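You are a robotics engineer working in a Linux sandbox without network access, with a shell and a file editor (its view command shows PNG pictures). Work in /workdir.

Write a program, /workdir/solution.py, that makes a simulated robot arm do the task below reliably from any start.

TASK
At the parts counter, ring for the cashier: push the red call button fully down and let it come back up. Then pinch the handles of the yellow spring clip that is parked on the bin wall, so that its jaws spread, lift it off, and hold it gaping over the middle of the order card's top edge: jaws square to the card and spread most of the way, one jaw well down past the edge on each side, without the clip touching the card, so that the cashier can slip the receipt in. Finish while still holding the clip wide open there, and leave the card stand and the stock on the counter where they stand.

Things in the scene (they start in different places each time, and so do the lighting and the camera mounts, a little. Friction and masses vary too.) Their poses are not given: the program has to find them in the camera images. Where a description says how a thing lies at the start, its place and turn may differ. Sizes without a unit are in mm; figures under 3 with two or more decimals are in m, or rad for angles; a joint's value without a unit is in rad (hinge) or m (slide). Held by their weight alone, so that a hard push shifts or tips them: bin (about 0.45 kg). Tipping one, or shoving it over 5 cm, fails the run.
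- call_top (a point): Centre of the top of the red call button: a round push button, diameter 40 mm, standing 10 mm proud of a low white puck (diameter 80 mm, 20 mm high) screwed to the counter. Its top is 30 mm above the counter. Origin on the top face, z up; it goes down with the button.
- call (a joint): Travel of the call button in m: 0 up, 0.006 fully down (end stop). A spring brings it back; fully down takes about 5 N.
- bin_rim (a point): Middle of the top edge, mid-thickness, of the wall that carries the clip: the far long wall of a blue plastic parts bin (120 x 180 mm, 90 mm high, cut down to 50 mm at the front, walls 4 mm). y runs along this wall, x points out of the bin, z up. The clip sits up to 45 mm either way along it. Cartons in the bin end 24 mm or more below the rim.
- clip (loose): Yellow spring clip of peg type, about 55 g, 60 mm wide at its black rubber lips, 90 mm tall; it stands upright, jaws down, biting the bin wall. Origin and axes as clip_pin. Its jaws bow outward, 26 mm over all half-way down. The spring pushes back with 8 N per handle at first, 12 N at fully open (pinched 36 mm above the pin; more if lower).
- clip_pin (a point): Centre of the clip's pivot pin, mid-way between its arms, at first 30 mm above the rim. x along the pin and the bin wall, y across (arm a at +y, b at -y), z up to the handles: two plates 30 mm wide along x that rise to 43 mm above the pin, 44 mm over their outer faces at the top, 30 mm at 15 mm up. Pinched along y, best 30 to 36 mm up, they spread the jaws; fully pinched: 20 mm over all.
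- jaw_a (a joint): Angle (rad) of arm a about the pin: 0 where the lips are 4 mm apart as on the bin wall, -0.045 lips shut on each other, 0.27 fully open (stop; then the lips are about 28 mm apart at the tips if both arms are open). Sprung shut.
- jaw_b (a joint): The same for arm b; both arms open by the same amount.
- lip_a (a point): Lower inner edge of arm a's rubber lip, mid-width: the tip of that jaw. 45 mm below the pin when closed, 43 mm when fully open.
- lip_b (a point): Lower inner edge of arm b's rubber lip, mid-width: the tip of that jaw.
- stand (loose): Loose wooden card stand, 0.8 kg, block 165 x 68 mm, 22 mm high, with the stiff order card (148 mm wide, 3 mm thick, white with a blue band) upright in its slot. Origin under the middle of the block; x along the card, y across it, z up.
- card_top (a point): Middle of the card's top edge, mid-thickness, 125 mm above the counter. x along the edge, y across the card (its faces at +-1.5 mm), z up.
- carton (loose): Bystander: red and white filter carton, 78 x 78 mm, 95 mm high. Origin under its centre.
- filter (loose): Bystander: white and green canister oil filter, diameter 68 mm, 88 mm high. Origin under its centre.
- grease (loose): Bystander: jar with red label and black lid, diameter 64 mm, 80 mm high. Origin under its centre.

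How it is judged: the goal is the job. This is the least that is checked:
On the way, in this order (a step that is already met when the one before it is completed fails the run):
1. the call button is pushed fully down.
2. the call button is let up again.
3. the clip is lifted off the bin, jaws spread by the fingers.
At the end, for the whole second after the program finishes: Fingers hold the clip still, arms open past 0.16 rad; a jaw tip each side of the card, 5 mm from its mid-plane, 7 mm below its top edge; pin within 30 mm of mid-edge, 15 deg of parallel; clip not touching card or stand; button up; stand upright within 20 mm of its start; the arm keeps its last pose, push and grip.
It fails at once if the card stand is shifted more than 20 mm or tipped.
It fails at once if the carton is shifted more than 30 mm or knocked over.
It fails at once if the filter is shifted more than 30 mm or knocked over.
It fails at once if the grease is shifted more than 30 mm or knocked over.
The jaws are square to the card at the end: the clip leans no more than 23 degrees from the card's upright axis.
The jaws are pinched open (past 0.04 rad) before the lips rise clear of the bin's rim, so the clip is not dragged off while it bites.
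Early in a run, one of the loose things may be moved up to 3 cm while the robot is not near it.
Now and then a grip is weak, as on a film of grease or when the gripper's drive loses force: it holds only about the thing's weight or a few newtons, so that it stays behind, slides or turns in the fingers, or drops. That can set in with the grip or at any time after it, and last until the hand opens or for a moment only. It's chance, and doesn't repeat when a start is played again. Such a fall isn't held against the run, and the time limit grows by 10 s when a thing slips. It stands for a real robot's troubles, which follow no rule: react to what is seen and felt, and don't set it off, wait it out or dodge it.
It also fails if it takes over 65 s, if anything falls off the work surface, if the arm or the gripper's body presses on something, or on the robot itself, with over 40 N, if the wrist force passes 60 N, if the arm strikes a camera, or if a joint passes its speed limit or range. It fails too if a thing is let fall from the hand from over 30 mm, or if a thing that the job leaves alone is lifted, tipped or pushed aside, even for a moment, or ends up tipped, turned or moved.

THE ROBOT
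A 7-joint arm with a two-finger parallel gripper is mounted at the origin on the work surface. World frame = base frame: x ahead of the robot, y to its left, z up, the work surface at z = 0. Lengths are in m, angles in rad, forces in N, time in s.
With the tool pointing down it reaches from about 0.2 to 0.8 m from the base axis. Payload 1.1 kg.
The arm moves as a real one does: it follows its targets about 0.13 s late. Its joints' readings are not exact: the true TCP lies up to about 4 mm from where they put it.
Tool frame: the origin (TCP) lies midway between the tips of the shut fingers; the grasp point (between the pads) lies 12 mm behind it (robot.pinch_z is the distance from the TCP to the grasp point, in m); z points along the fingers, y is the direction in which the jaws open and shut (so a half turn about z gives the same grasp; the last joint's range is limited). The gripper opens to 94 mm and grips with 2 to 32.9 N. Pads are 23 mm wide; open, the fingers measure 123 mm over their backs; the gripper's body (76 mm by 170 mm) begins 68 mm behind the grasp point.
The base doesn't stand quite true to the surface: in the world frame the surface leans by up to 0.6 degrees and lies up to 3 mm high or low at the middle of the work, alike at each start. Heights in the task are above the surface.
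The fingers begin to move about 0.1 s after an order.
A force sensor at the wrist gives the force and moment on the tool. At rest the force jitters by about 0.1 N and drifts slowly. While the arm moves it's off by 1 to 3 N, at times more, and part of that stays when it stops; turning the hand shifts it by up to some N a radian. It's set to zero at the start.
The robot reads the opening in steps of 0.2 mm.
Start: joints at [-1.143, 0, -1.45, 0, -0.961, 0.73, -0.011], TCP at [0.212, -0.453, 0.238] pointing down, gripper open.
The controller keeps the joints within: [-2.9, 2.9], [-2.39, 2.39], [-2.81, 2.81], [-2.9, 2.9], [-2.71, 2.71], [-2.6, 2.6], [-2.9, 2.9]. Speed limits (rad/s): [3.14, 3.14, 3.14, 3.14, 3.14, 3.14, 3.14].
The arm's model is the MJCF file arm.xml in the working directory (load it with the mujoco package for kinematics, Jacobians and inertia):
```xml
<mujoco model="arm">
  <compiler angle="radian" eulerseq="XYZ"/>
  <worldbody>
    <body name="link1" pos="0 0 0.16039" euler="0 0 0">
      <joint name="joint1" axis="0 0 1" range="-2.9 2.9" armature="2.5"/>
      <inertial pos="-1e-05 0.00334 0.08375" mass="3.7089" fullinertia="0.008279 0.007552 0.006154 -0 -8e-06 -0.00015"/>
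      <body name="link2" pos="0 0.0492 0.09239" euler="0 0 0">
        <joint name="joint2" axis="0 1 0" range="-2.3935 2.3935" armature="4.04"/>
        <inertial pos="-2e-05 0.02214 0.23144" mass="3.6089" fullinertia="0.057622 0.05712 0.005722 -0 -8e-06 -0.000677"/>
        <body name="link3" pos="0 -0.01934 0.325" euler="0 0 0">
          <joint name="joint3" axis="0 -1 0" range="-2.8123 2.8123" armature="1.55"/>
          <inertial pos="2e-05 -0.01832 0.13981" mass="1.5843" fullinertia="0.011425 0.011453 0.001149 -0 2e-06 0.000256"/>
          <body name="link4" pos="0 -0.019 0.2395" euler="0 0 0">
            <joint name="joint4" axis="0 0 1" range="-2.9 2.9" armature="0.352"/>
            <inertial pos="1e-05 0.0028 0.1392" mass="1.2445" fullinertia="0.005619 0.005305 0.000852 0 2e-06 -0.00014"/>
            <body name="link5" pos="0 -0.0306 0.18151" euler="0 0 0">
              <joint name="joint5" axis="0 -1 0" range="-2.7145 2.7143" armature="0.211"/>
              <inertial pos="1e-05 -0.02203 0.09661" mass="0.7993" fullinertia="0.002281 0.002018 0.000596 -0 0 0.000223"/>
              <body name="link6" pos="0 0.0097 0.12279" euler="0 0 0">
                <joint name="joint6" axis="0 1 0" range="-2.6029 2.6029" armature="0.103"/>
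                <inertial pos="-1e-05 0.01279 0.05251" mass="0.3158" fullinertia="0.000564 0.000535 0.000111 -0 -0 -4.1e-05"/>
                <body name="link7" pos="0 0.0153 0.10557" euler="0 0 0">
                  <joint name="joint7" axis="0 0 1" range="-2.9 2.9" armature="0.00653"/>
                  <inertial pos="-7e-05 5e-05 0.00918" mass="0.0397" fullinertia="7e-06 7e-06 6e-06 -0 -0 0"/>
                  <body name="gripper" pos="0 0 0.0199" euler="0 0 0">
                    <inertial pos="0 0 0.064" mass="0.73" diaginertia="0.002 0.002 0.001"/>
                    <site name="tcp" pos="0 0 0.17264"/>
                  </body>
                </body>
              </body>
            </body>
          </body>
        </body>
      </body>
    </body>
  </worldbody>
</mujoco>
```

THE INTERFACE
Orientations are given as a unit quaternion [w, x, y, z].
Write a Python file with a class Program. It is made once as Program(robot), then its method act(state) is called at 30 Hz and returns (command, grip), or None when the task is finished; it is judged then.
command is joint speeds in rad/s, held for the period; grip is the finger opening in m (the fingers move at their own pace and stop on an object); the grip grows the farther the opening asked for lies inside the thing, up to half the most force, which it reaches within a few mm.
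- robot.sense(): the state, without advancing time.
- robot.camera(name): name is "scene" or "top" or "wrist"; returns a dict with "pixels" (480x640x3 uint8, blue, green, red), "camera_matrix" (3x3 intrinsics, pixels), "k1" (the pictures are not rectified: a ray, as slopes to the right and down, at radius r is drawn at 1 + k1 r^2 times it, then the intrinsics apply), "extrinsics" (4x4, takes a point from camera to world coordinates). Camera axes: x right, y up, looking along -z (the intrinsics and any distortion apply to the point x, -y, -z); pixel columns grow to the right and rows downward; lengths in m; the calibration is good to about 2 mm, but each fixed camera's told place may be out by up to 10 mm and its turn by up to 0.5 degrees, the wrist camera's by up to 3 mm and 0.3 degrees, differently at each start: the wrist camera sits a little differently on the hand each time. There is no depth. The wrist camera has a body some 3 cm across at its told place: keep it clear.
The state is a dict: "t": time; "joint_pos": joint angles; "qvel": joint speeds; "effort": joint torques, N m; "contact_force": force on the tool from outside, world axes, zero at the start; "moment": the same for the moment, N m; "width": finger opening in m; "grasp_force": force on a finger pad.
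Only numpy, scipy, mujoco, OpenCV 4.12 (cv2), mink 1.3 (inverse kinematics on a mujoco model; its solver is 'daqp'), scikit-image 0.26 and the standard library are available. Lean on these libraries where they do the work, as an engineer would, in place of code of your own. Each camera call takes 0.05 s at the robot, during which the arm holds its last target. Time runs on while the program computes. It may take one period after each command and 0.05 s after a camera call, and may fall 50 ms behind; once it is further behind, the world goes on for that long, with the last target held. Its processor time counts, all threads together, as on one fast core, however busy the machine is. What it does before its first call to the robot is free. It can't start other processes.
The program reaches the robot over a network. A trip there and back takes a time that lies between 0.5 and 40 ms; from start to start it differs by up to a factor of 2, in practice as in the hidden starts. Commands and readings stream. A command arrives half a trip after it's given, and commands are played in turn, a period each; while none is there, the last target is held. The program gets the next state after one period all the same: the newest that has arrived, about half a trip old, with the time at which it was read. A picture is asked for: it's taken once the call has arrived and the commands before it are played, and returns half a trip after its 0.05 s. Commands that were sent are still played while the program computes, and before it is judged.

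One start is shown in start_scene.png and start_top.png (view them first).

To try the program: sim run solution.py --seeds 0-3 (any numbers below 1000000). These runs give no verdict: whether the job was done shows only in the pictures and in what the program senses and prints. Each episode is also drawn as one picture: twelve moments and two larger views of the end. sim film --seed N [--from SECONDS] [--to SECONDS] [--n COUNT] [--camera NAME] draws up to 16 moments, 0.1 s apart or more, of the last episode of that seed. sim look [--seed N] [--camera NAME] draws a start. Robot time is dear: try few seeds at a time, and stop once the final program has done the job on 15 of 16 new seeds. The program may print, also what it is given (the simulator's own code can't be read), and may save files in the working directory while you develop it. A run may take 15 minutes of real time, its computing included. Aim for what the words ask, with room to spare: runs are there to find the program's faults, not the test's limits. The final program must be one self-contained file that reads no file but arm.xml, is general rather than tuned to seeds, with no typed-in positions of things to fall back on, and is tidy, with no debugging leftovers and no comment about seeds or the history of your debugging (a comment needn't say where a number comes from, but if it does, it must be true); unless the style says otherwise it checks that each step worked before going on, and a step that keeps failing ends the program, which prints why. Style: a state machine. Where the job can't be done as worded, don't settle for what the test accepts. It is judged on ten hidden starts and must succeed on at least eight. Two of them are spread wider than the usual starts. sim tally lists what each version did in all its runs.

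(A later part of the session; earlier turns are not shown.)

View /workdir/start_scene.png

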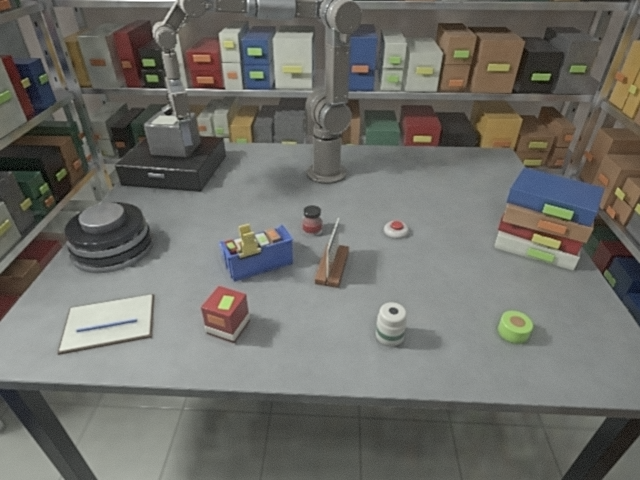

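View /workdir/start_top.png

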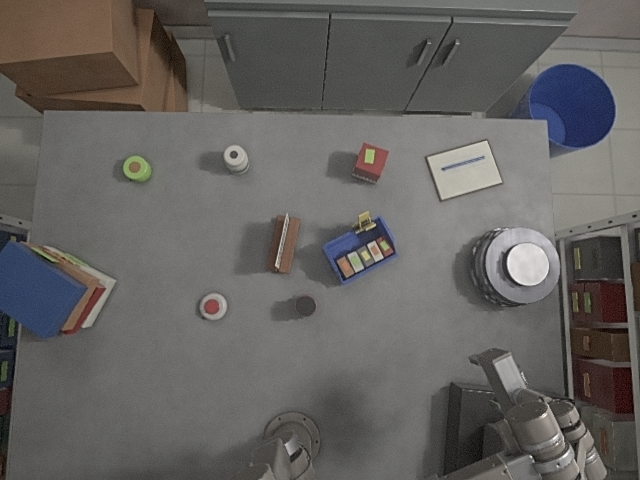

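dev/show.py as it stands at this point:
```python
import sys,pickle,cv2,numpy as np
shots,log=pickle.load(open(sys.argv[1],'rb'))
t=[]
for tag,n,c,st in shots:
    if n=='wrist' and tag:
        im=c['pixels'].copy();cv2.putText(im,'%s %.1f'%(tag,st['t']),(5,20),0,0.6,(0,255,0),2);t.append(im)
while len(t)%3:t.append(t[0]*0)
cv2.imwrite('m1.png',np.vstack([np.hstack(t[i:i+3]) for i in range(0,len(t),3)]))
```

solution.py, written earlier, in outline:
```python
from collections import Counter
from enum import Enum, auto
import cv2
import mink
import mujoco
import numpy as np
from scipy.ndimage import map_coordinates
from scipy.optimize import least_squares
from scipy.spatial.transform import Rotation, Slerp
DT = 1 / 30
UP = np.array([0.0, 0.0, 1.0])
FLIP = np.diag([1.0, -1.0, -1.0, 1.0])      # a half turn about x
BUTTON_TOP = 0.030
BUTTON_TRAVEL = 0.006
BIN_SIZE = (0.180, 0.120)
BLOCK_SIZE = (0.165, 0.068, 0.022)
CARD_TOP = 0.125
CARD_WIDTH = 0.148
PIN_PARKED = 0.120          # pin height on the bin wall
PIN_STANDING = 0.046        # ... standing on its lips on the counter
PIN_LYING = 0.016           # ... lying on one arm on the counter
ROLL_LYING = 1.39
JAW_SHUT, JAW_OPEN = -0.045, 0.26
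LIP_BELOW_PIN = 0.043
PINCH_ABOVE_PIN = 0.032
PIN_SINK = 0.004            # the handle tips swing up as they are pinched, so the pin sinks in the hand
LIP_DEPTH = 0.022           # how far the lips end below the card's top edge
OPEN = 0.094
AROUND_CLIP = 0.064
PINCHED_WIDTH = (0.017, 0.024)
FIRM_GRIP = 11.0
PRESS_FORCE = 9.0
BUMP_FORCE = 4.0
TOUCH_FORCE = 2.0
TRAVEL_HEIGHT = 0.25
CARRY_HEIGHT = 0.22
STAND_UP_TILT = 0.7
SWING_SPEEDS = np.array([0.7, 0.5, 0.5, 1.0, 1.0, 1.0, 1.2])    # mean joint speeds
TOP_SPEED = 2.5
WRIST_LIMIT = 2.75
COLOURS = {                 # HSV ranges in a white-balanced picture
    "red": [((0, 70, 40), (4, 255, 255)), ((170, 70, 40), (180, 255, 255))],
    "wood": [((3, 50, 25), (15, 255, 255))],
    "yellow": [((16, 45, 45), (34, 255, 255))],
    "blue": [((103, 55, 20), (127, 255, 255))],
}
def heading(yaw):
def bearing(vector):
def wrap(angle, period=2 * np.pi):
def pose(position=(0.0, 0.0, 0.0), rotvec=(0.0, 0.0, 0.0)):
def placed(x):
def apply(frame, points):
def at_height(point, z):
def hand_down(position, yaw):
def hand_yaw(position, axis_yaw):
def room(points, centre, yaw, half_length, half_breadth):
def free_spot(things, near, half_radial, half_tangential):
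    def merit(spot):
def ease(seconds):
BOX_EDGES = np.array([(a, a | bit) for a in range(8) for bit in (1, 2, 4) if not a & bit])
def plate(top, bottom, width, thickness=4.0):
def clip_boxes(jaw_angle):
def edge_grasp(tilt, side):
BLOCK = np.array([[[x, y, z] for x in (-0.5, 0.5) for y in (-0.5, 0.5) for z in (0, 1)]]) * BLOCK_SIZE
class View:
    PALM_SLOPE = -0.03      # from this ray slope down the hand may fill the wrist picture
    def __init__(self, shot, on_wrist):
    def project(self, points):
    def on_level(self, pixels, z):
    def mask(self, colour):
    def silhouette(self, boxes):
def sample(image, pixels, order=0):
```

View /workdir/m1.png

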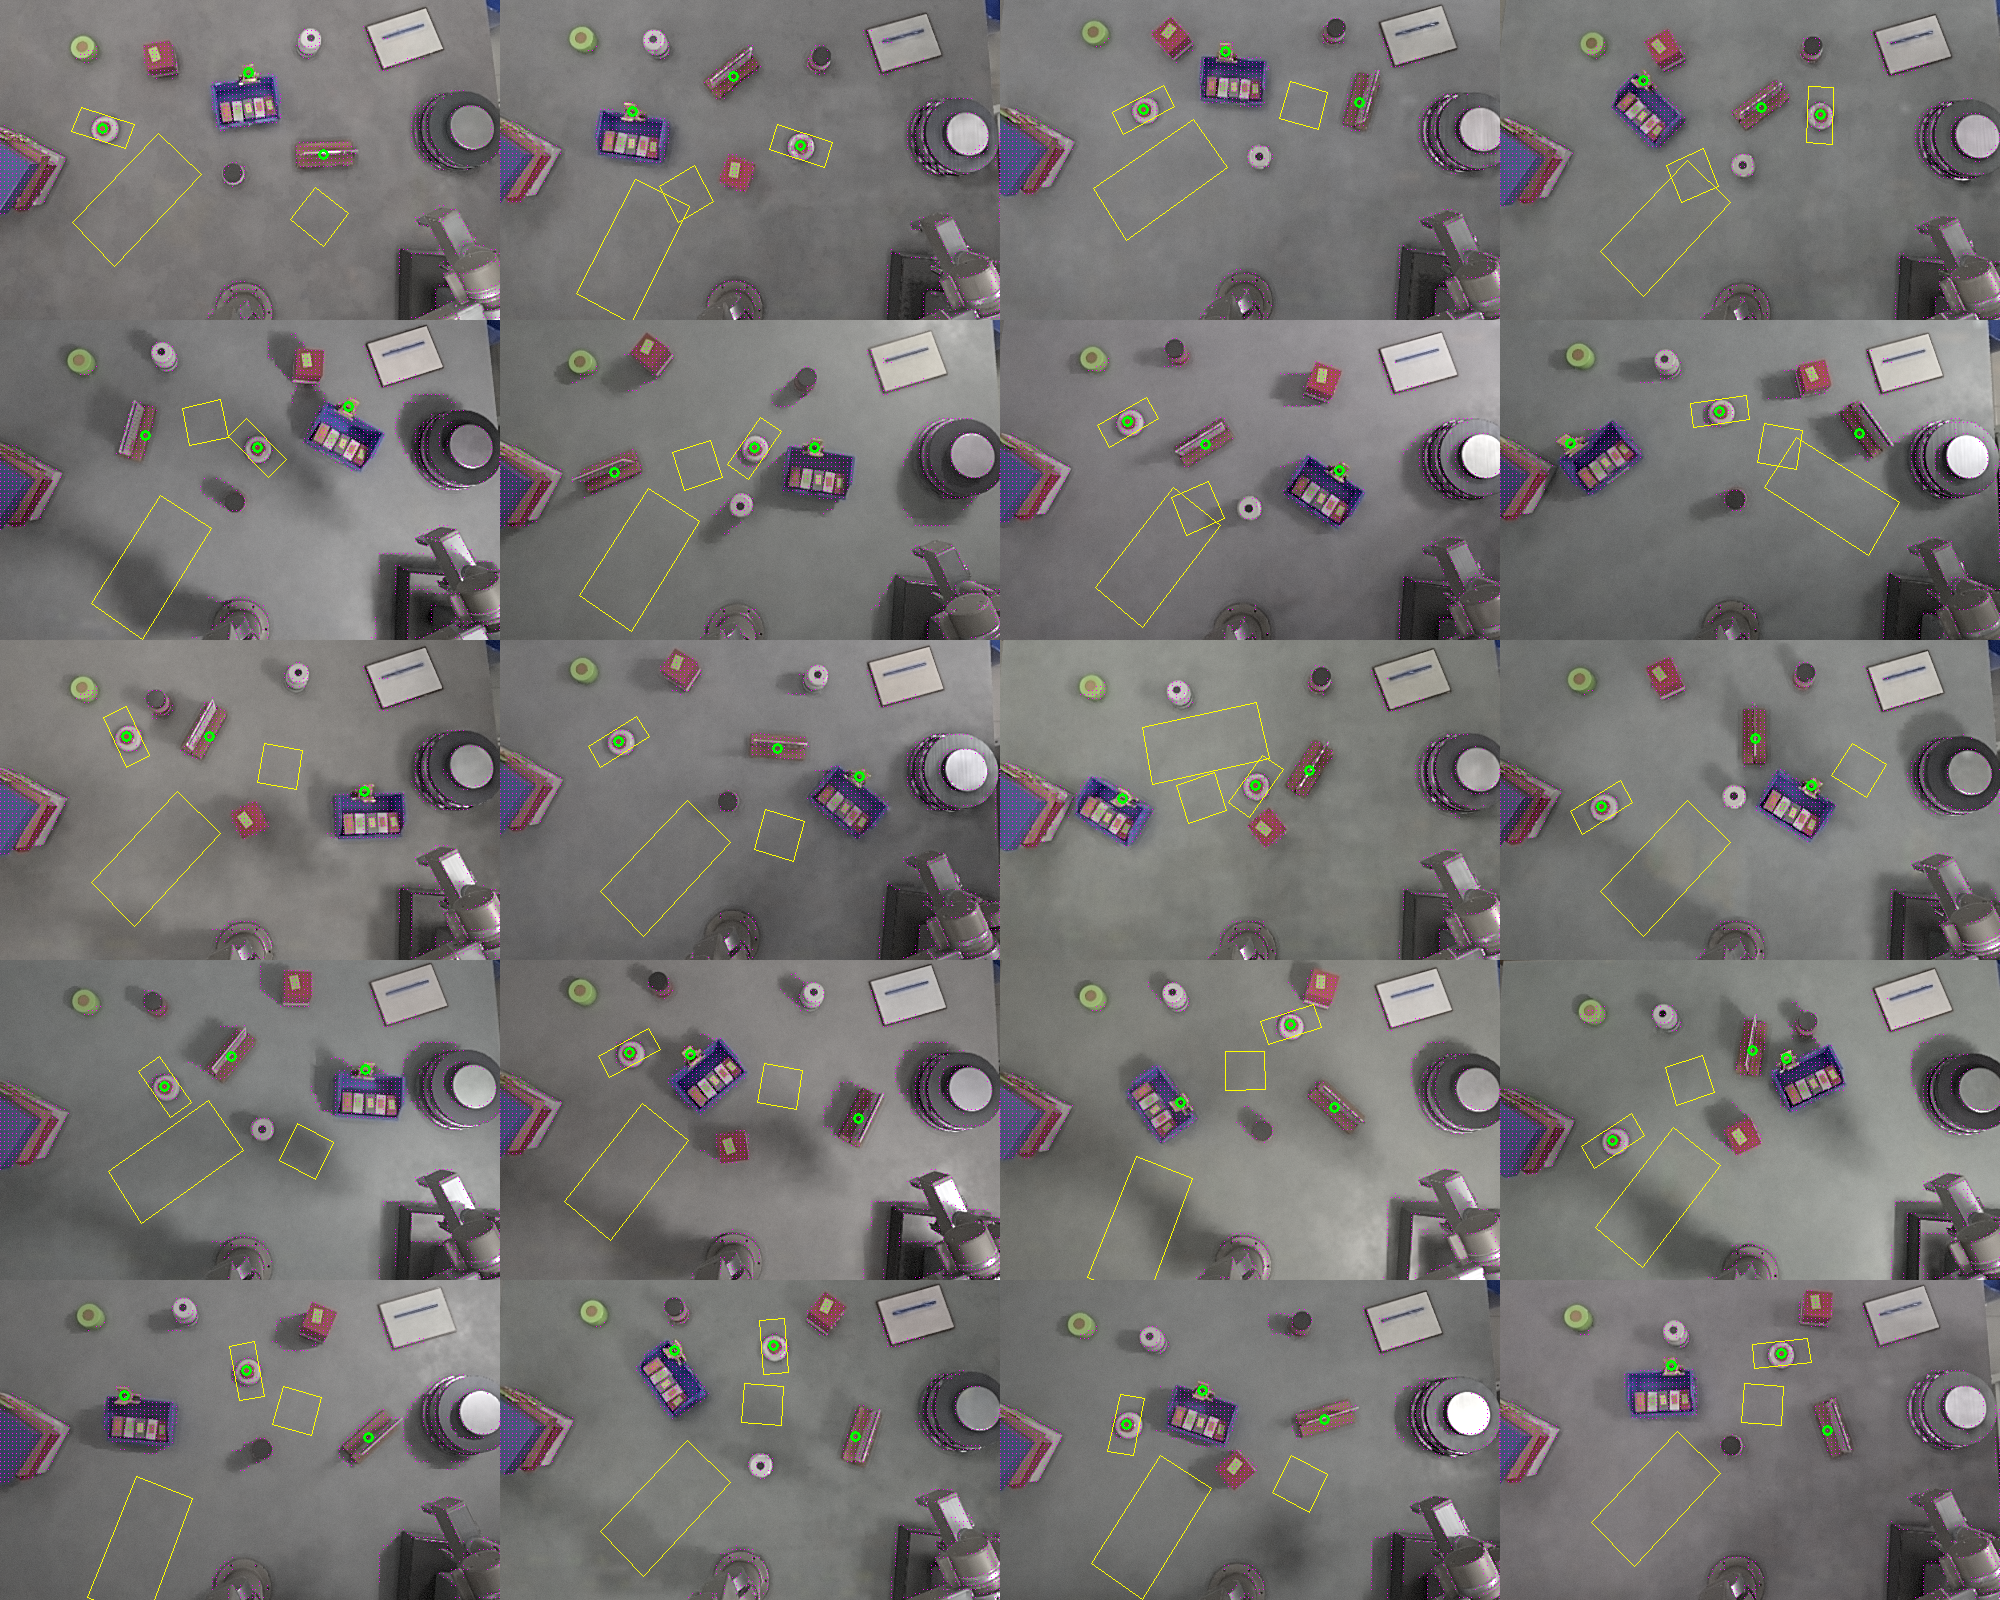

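```bash
cd /workdir; cat > dev/inject.py <<'E'
_Q=Program
class Program(_Q):
    t0=None; over=False
    def survey(s):
        s.rung=True
        return (yield from _P.survey(s))
    def act(s,st):
        r=_Q.act(s,st)
        if r is None: return r
        if s.tag==WHEN and s.t0 is None: s.t0=st['t']+DELAY
        if s.t0 is not None and not s.over and st['t']>s.t0:
            if st['t']>s.t0+LAST or r[1]>0.05: s.over=True
            else: return r[0],WIDTH
        return r
E
cat > dev/inj.sh <<'E'
(cat solution.py dev/hooks.py; echo "WHEN,DELAY,LAST,WIDTH='$2',$3,$4,$5"; cat dev/inject.py) > dev/dbg.py; sim run dev/dbg.py --seeds $1
E
mkdir -p dev/old; mv dev/runs/* dev/old; sh dev/inj.sh 5 CARRY 0.8 99 0.045; sh dev/inj.sh 6 CARRY 1.0 0.5 0.06
```

```text
seed 5: ran (45.47 s, 0.07 s of it while the program computed)
  peaks (forces smoothed over 0.04 s; joint_speed as a share of its limit): {'wrist_N': 24.53, 'joint_speed': 0.71}
  printed:
       4.1 stand [0.56   0.2987 0.0008 2.9046] 0.924
       7.5 clip [ 0.6014 -0.2998  0.1207  4.1973  0.0012  0.0018] 0.931
       10.9 pinch 19.84 [ 4.6203 -1.7457  2.526 ]
       12.6 marks [-1.2096 -1.0082 -0.0101]
    13.6 s, CARRY: the pinch gave way (opening 21 mm, force 9 N)
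       14.7 marks [ -0.8152 -34.0137   1.0496]
       22.4 clip [ 0.5972  0.1213  0.0549  3.1498 -0.0029 -0.0056] 0.889
       26.2 pinch 21.235 [-20.5357  -2.6204  -3.0112]
    27.5 s, PINCH: the pinch did not hold the jaws spread
       30.5 clip [ 0.5945  0.126   0.0551  3.1485 -0.002  -0.0076] 0.884
       34.5 pinch 21.235 [-20.5596  -2.6288  -3.9711]
    35.8 s, PINCH: the pinch did not hold the jaws spread
       38.8 clip [ 0.5919  0.1308  0.0541  3.1451 -0.002  -0.0047] 0.893
       42.7 pinch 21.39 [-20.1668  -1.6397  -2.931 ]
    44.0 s, PINCH: the pinch did not hold the jaws spread
    Giving up in PINCH after 3 failed tries: the pinch did not hold the jaws spread
       44.0 end w=0.0640 F=0.0
       saved /workdir/dev/runs/r_370787.pkl button [ 0.5081 -0.0539  0.03  ]
seed 5 drawn, picture: /workdir/pics/film_13_5.png
1 run
seed 6: stopped at 65.00 s: out of time (65.0 s, 0.33 s of it while the program computed)
  peaks (forces smoothed over 0.04 s; joint_speed as a share of its limit): {'wrist_N': 24.07, 'joint_speed': 0.71}
  printed:
       4.3 stand [0.451  0.3691 0.0022 5.1279] 0.987
       7.9 clip [ 0.5091 -0.2085  0.1237  1.4427 -0.0031  0.    ] 0.924
       11.3 pinch 19.84 [ 0.6841 -0.7262  1.9308]
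       12.9 marks [-0.065   0.0041 -0.1079]
    14.1 s, CARRY: the pinch gave way (opening 21 mm, force 9 N)
       22.3 found 0.025 [0.5823 0.3453 0.0181 2.7619 1.3953 0.0018] 0.916
       26.8 edges 39.68 16.45
       35.6 edges 39.68 16.447
       45.4 clip [ 0.1816  0.2725  0.0563  4.1465  0.0027 -0.011 ] 0.906
       49.2 pinch 20.305 [-21.8526  -4.7426  -3.7985]
    50.5 s, PINCH: the pinch did not hold the jaws spread
       53.5 clip [ 0.1763  0.2736  0.0554  4.1455  0.002  -0.0159] 0.895
       57.5 pinch 20.46 [-21.7696  -4.7454  -4.7967]
    58.7 s, PINCH: the pinch did not hold the jaws spread
       61.8 clip [ 0.171   0.2749  0.0557  4.1533  0.0021 -0.0135] 0.894
seed 6 drawn, picture: /workdir/pics/film_14_6.png
1 run
```

```bash
cd /workdir; python - <<'E'
import pickle,sys,numpy as np
sys.path.insert(0,'.')
from solution import *
np.set_printoptions(precision=2,suppress=True,linewidth=200)
sh,log=pickle.load(open('dev/runs/r_370787.pkl','rb'))
pickle.dump(([s for s in sh if s[3]['t']>10][:9],log),open('dev/x.pkl','wb'))
a=Arm()
for st,q,g,tag in log[::3]:
    if 17.5<st['t']<20.5 or 24.5<st['t']<27.5: print('%.2f %s g=%.3f w=%.4f F=%.1f'%(st['t'],tag,g,st['width'],st['grasp_force']),a.tool(st['joint_pos'])[:3,3]*1000,a.tool(q)[:3,3]*1000,st['contact_force'])
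E
python dev/show.py dev/x.pkl
```

View /workdir/m1.png

```text
17.59 SET_DOWN g=0.000 w=0.0451 F=6.8 [598.89 122.57  83.18] [598.2  122.7   78.27] [-1.66 -2.18 -0.47]
17.69 SET_DOWN g=0.000 w=0.0451 F=6.8 [598.88 122.58  80.6 ] [598.2  122.7   75.73] [-1.78 -2.   -0.65]
17.79 SET_DOWN g=0.000 w=0.0451 F=6.8 [598.87 122.58  78.01] [598.2  122.7   73.37] [-1.59 -1.72 -0.65]
17.89 SET_DOWN g=0.000 w=0.0451 F=6.8 [598.87 122.57  75.56] [598.2  122.7   71.29] [-1.42 -2.3  -0.89]
17.99 SET_DOWN g=0.000 w=0.0451 F=6.8 [598.88 122.58  73.33] [598.2  122.7   69.55] [-1.15 -1.96 -0.7 ]
18.09 SET_DOWN g=0.000 w=0.0451 F=6.8 [598.88 122.58  71.4 ] [598.2  122.7   68.22] [-1.12 -2.18 -0.34]
18.19 SET_DOWN g=0.000 w=0.0451 F=6.8 [598.89 122.58  69.85] [598.2  122.7   67.29] [-1.64 -1.86 -0.16]
18.29 SET_DOWN g=0.000 w=0.0451 F=6.8 [598.89 122.58  68.71] [598.2  122.7   66.76] [-1.71 -1.93 -0.44]
18.39 SET_DOWN g=0.000 w=0.0451 F=6.8 [598.91 122.58  67.96] [598.2  122.7   66.54] [-1.54 -1.95 -0.4 ]
18.49 SET_DOWN g=0.000 w=0.0451 F=6.8 [598.92 122.59  67.57] [598.2  122.7   66.51] [-1.45 -1.9  -0.5 ]
18.59 SET_DOWN g=0.000 w=0.0451 F=6.8 [598.94 122.6   67.45] [598.2  122.7   66.51] [-1.33 -1.9  -0.59]
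18.69 SET_DOWN g=0.042 w=0.0451 F=6.8 [598.95 122.59  67.43] [598.2  122.7   66.51] [-1.47 -1.88 -0.51]
18.79 SET_DOWN g=0.047 w=0.0451 F=6.8 [598.96 122.59  67.42] [598.2  122.7   66.51] [-1.3  -1.96 -0.31]
18.89 SET_DOWN g=0.052 w=0.0451 F=6.8 [598.96 122.6   67.42] [598.2  122.7   66.51] [-1.58 -1.8  -0.35]
18.99 SET_DOWN g=0.057 w=0.0467 F=6.2 [598.95 122.6   67.4 ] [598.2  122.7   66.51] [-1.57 -2.18 -0.61]
19.09 SET_DOWN g=0.062 w=0.0536 F=0.0 [598.98 122.6   67.43] [598.2  122.7   66.51] [-1.48 -1.91  0.09]
19.19 SET_DOWN g=0.064 w=0.0587 F=0.0 [598.97 122.59  67.42] [598.2  122.7   66.51] [-1.65 -1.95  0.01]
19.29 SET_DOWN g=0.064 w=0.0631 F=0.0 [598.97 122.6   67.42] [598.2  122.7   66.51] [-1.48 -2.08  0.08]
19.39 MEASURE_CLIP g=0.064 w=0.0639 F=0.0 [598.89 122.96  67.41] [598.2  122.7   66.88] [-1.48 -1.98  0.14]
19.49 MEASURE_CLIP g=0.064 w=0.0640 F=0.0 [598.87 123.05  67.41] [598.2  122.7   71.49] [-1.56 -2.04  0.16]
19.59 MEASURE_CLIP g=0.064 w=0.0640 F=0.0 [598.85 123.05  67.42] [598.2  122.7   83.73] [-0.94 -1.83  0.25]
19.69 MEASURE_CLIP g=0.064 w=0.0640 F=0.0 [595.52 122.39  69.16] [598.2  122.7  103.76] [-1.61 -1.54 -1.5 ]
19.79 MEASURE_CLIP g=0.064 w=0.0640 F=0.0 [594.9  122.26  84.55] [598.2  122.7  129.41] [-0.98 -1.29 -0.87]
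19.89 MEASURE_CLIP g=0.064 w=0.0640 F=0.0 [597.44 122.76 111.06] [598.2  122.7  157.09] [-1.24 -1.45 -0.8 ]
19.99 MEASURE_CLIP g=0.064 w=0.0640 F=0.0 [598.94 123.06 139.68] [598.2  122.7  182.74] [-1.13 -2.7   0.27]
20.09 MEASURE_CLIP g=0.064 w=0.0640 F=0.0 [599.35 123.13 166.78] [598.2  122.7  202.78] [-2.11 -2.88  0.3 ]
20.19 MEASURE_CLIP g=0.064 w=0.0640 F=0.0 [599.7  123.2  190.33] [598.2  122.7  215.02] [-1.31 -2.52  0.45]
20.29 MEASURE_CLIP g=0.064 w=0.0640 F=0.0 [599.81 123.22 207.48] [598.2  122.7  219.63] [-1.77 -1.85 -0.12]
20.39 MEASURE_CLIP g=0.094 w=0.0640 F=0.0 [599.5  123.16 216.76] [598.14 122.59 220.05] [-1.11 -2.04  0.58]
20.49 MEASURE_CLIP g=0.094 w=0.0640 F=0.0 [598.89 123.04 219.5 ] [595.12 117.66 222.58] [-1.17 -1.97  0.11]
24.51 PINCH g=0.064 w=0.0640 F=0.0 [600.02 121.52  94.45] [597.35 121.21  79.53] [-1.57 -2.17 -0.65]
24.61 PINCH g=0.064 w=0.0640 F=0.0 [598.65 121.26  84.98] [597.33 121.22  76.03] [-1.17 -1.7  -0.35]
24.71 PINCH g=0.064 w=0.0640 F=0.0 [598.06 121.14  79.04] [597.33 121.23  75.38] [-1.42 -1.81 -0.11]
24.81 PINCH g=0.058 w=0.0640 F=0.0 [598.   121.13  76.77] [597.33 121.23  75.38] [-1.25 -2.11  0.03]
24.91 PINCH g=0.052 w=0.0618 F=0.0 [598.25 121.17  76.53] [597.33 121.23  75.38] [-1.23 -2.07 -0.05]
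25.01 PINCH g=0.046 w=0.0563 F=0.0 [598.29 121.18  76.48] [597.33 121.23  75.38] [-1.42 -1.97  0.1 ]
25.11 PINCH g=0.043 w=0.0504 F=0.0 [598.21 121.17  76.38] [597.33 121.23  75.8 ] [-1.1  -2.1   0.04]
25.21 PINCH g=0.039 w=0.0462 F=8.7 [598.3  121.32  76.52] [597.33 121.22  76.43] [-1.36 -1.06  4.25]
25.31 PINCH g=0.035 w=0.0422 F=13.5 [598.6  122.42  77.06] [597.34 121.22  77.05] [-4.35  0.73 21.11]
25.41 PINCH g=0.030 w=0.0380 F=12.6 [598.67 122.46  77.19] [597.34 121.22  77.68] [-4.49 -1.06 26.03]
25.51 PINCH g=0.026 w=0.0338 F=11.5 [598.76 122.42  77.17] [597.34 121.22  78.3 ] [-3.47 -2.24 23.5 ]
25.61 PINCH g=0.022 w=0.0295 F=11.3 [598.83 122.41  77.23] [597.35 121.22  78.93] [-3.14 -2.17 21.31]
25.71 PINCH g=0.018 w=0.0253 F=13.9 [598.94 122.59  77.65] [597.35 121.21  79.55] [-3.56  0.76 21.05]
25.81 PINCH g=0.013 w=0.0212 F=17.3 [598.99 122.62  77.93] [597.35 121.21  80.18] [-3.87  1.15 20.09]
25.91 PINCH g=0.000 w=0.0212 F=17.4 [598.93 122.61  77.97] [597.36 121.21  80.38] [-3.34  1.18 18.64]
26.01 PINCH g=0.000 w=0.0212 F=17.4 [598.88 122.6   77.98] [597.36 121.21  80.38] [-2.92  1.05 17.88]
26.11 PINCH g=0.000 w=0.0212 F=17.4 [598.87 122.6   77.99] [597.36 121.21  80.38] [-3.06  1.17 17.71]
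26.21 PINCH g=0.000 w=0.0212 F=17.4 [598.86 122.6   77.98] [597.36 121.21  80.38] [-3.05  1.35 17.91]
26.38 PINCH g=0.020 w=0.0212 F=17.4 [598.86 122.59  77.98] [597.36 121.21  80.38] [-3.01  1.22 17.73]
26.48 PINCH g=0.025 w=0.0212 F=17.4 [598.86 122.6   77.98] [597.36 121.21  80.38] [-2.9   1.23 17.68]
26.57 PINCH g=0.030 w=0.0226 F=13.1 [598.83 122.58  77.93] [597.36 121.21  80.38] [-2.75  1.01 16.33]
26.68 PINCH g=0.035 w=0.0270 F=11.7 [598.7  122.49  77.71] [597.36 121.21  80.38] [-2.05  0.03  9.22]
26.77 PINCH g=0.040 w=0.0318 F=7.8 [598.47 122.35  77.39] [597.36 121.21  80.38] [-1.57 -1.93 -0.36]
26.88 PINCH g=0.045 w=0.0367 F=7.3 [598.13 122.27  77.4 ] [597.36 121.21  80.38] [-1.46 -1.98 -0.41]
26.98 PINCH g=0.050 w=0.0418 F=6.9 [597.32 122.12  77.31] [597.36 121.21  80.38] [-1.51 -2.11 -0.45]
27.07 PINCH g=0.055 w=0.0468 F=6.5 [596.7  122.    77.23] [597.36 121.21  80.38] [-1.1  -2.08 -0.59]
27.18 PINCH g=0.060 w=0.0516 F=0.0 [596.44 121.95  77.46] [597.36 121.21  80.38] [-1.32 -2.08  0.19]
27.27 PINCH g=0.064 w=0.0566 F=0.0 [596.52 121.97  78.46] [597.36 121.21  80.38] [-1.51 -1.78 -0.03]
27.38 PINCH g=0.064 w=0.0617 F=0.0 [596.67 121.48  79.21] [597.36 121.21  80.38] [-1.48 -1.88 -0.16]
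27.48 PINCH g=0.064 w=0.0637 F=0.0 [596.73 121.2   79.58] [597.36 121.21  80.38] [-1.43 -1.97 -0.17]
```

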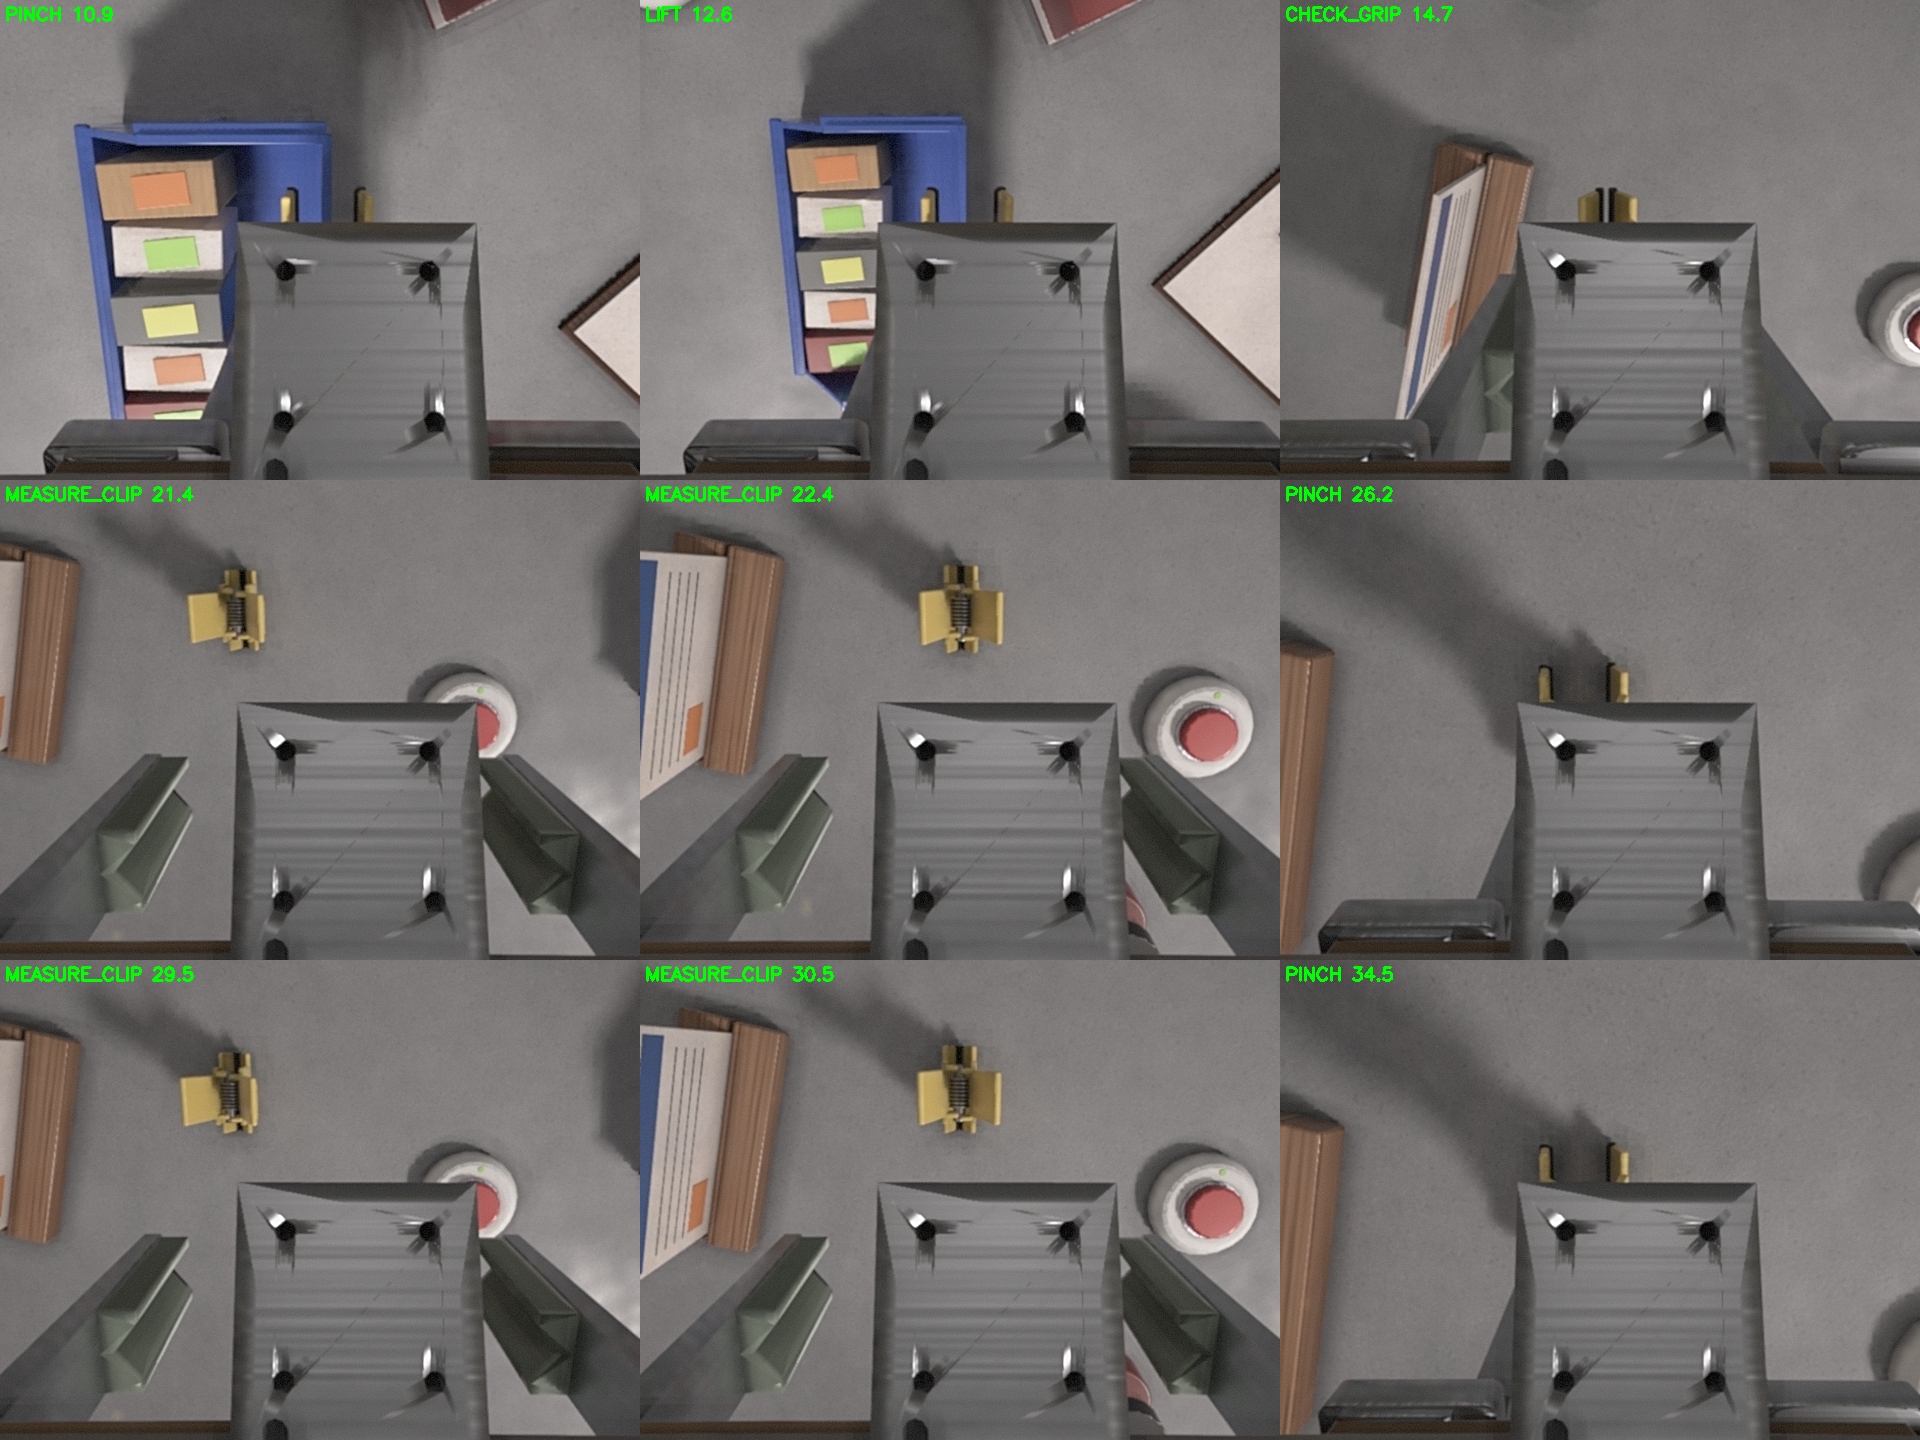

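```bash
cd /workdir; cat > dev/t9.py <<'E'
import sys,pickle,glob,time;sys.path.insert(0,'.')
import solution as S
from solution import *
np.set_printoptions(precision=4,suppress=True,linewidth=200)
sh,log=pickle.load(open('dev/runs/r_370787.pkl','rb'))
V=[View(c,True) for t,n,c,s in sh if t=='MEASURE_CLIP']
tiles=[]
for vs,p,y in((V[:2],[.6014,-.2998,.12],4.197),(V[2:4],[.597,.121,.046],3.15)):
  p=np.array(p)
  for bias in (0,0.5,1,1.5):
    ss=[sight_clip(v,p) for v in vs]
    for s in ss: s.distance=s.distance+bias
    x,o=fit_upright_clip(ss,p,[y],.02,.2);print(bias,x,o)
    if bias==0:
      for s in ss:
        b=apply(placed(x),clip_boxes(JAW_SHUT if p[2]<.07 else 0));c=s.view.project(x[:3]).astype(int)
        im=cv2.cvtColor(s.view.hsv,cv2.COLOR_HSV2BGR)
        cr=lambda a,i=0:cv2.resize(a[c[1]-70:c[1]+70,c[0]-70:c[0]+70],None,fx=3.5,fy=3.5,interpolation=i)
        im=cr(im,2)
        for m,col in((s.mask,(0,255,0)),(s.view.silhouette(b),(0,0,255))): cv2.drawContours(im,cv2.findContours(cr(m),0,1)[0],-1,col,1)
        tiles.append(im)
cv2.imwrite('m1.png',np.hstack(tiles))
E
python dev/t9.py
```

View /workdir/m1.png

```text
0 [ 0.6014 -0.2997  0.1209  4.1996  0.0028  0.0035] 0.9289816655621824
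0.5 [ 0.6014 -0.2999  0.1193  4.199   0.0013  0.0037] 0.9309921962095875
1 [ 0.6014 -0.3     0.1177  4.198  -0.0002  0.0009] 0.9277945958067048
1.5 [ 0.6015 -0.3003  0.1157  4.1965  0.0022 -0.0004] 0.9212749183466606
0 [ 0.5972  0.1212  0.055   3.1493 -0.0038 -0.0058] 0.8916746411483254
0.5 [ 0.5969  0.1214  0.0514  3.1558 -0.0019 -0.0037] 0.9096409055425448
1 [ 0.5967  0.1215  0.0488  3.157  -0.0026 -0.0032] 0.9180327868852459
1.5 [ 0.5965  0.1217  0.0459  3.1572 -0.0003 -0.0032] 0.90945194598888
```

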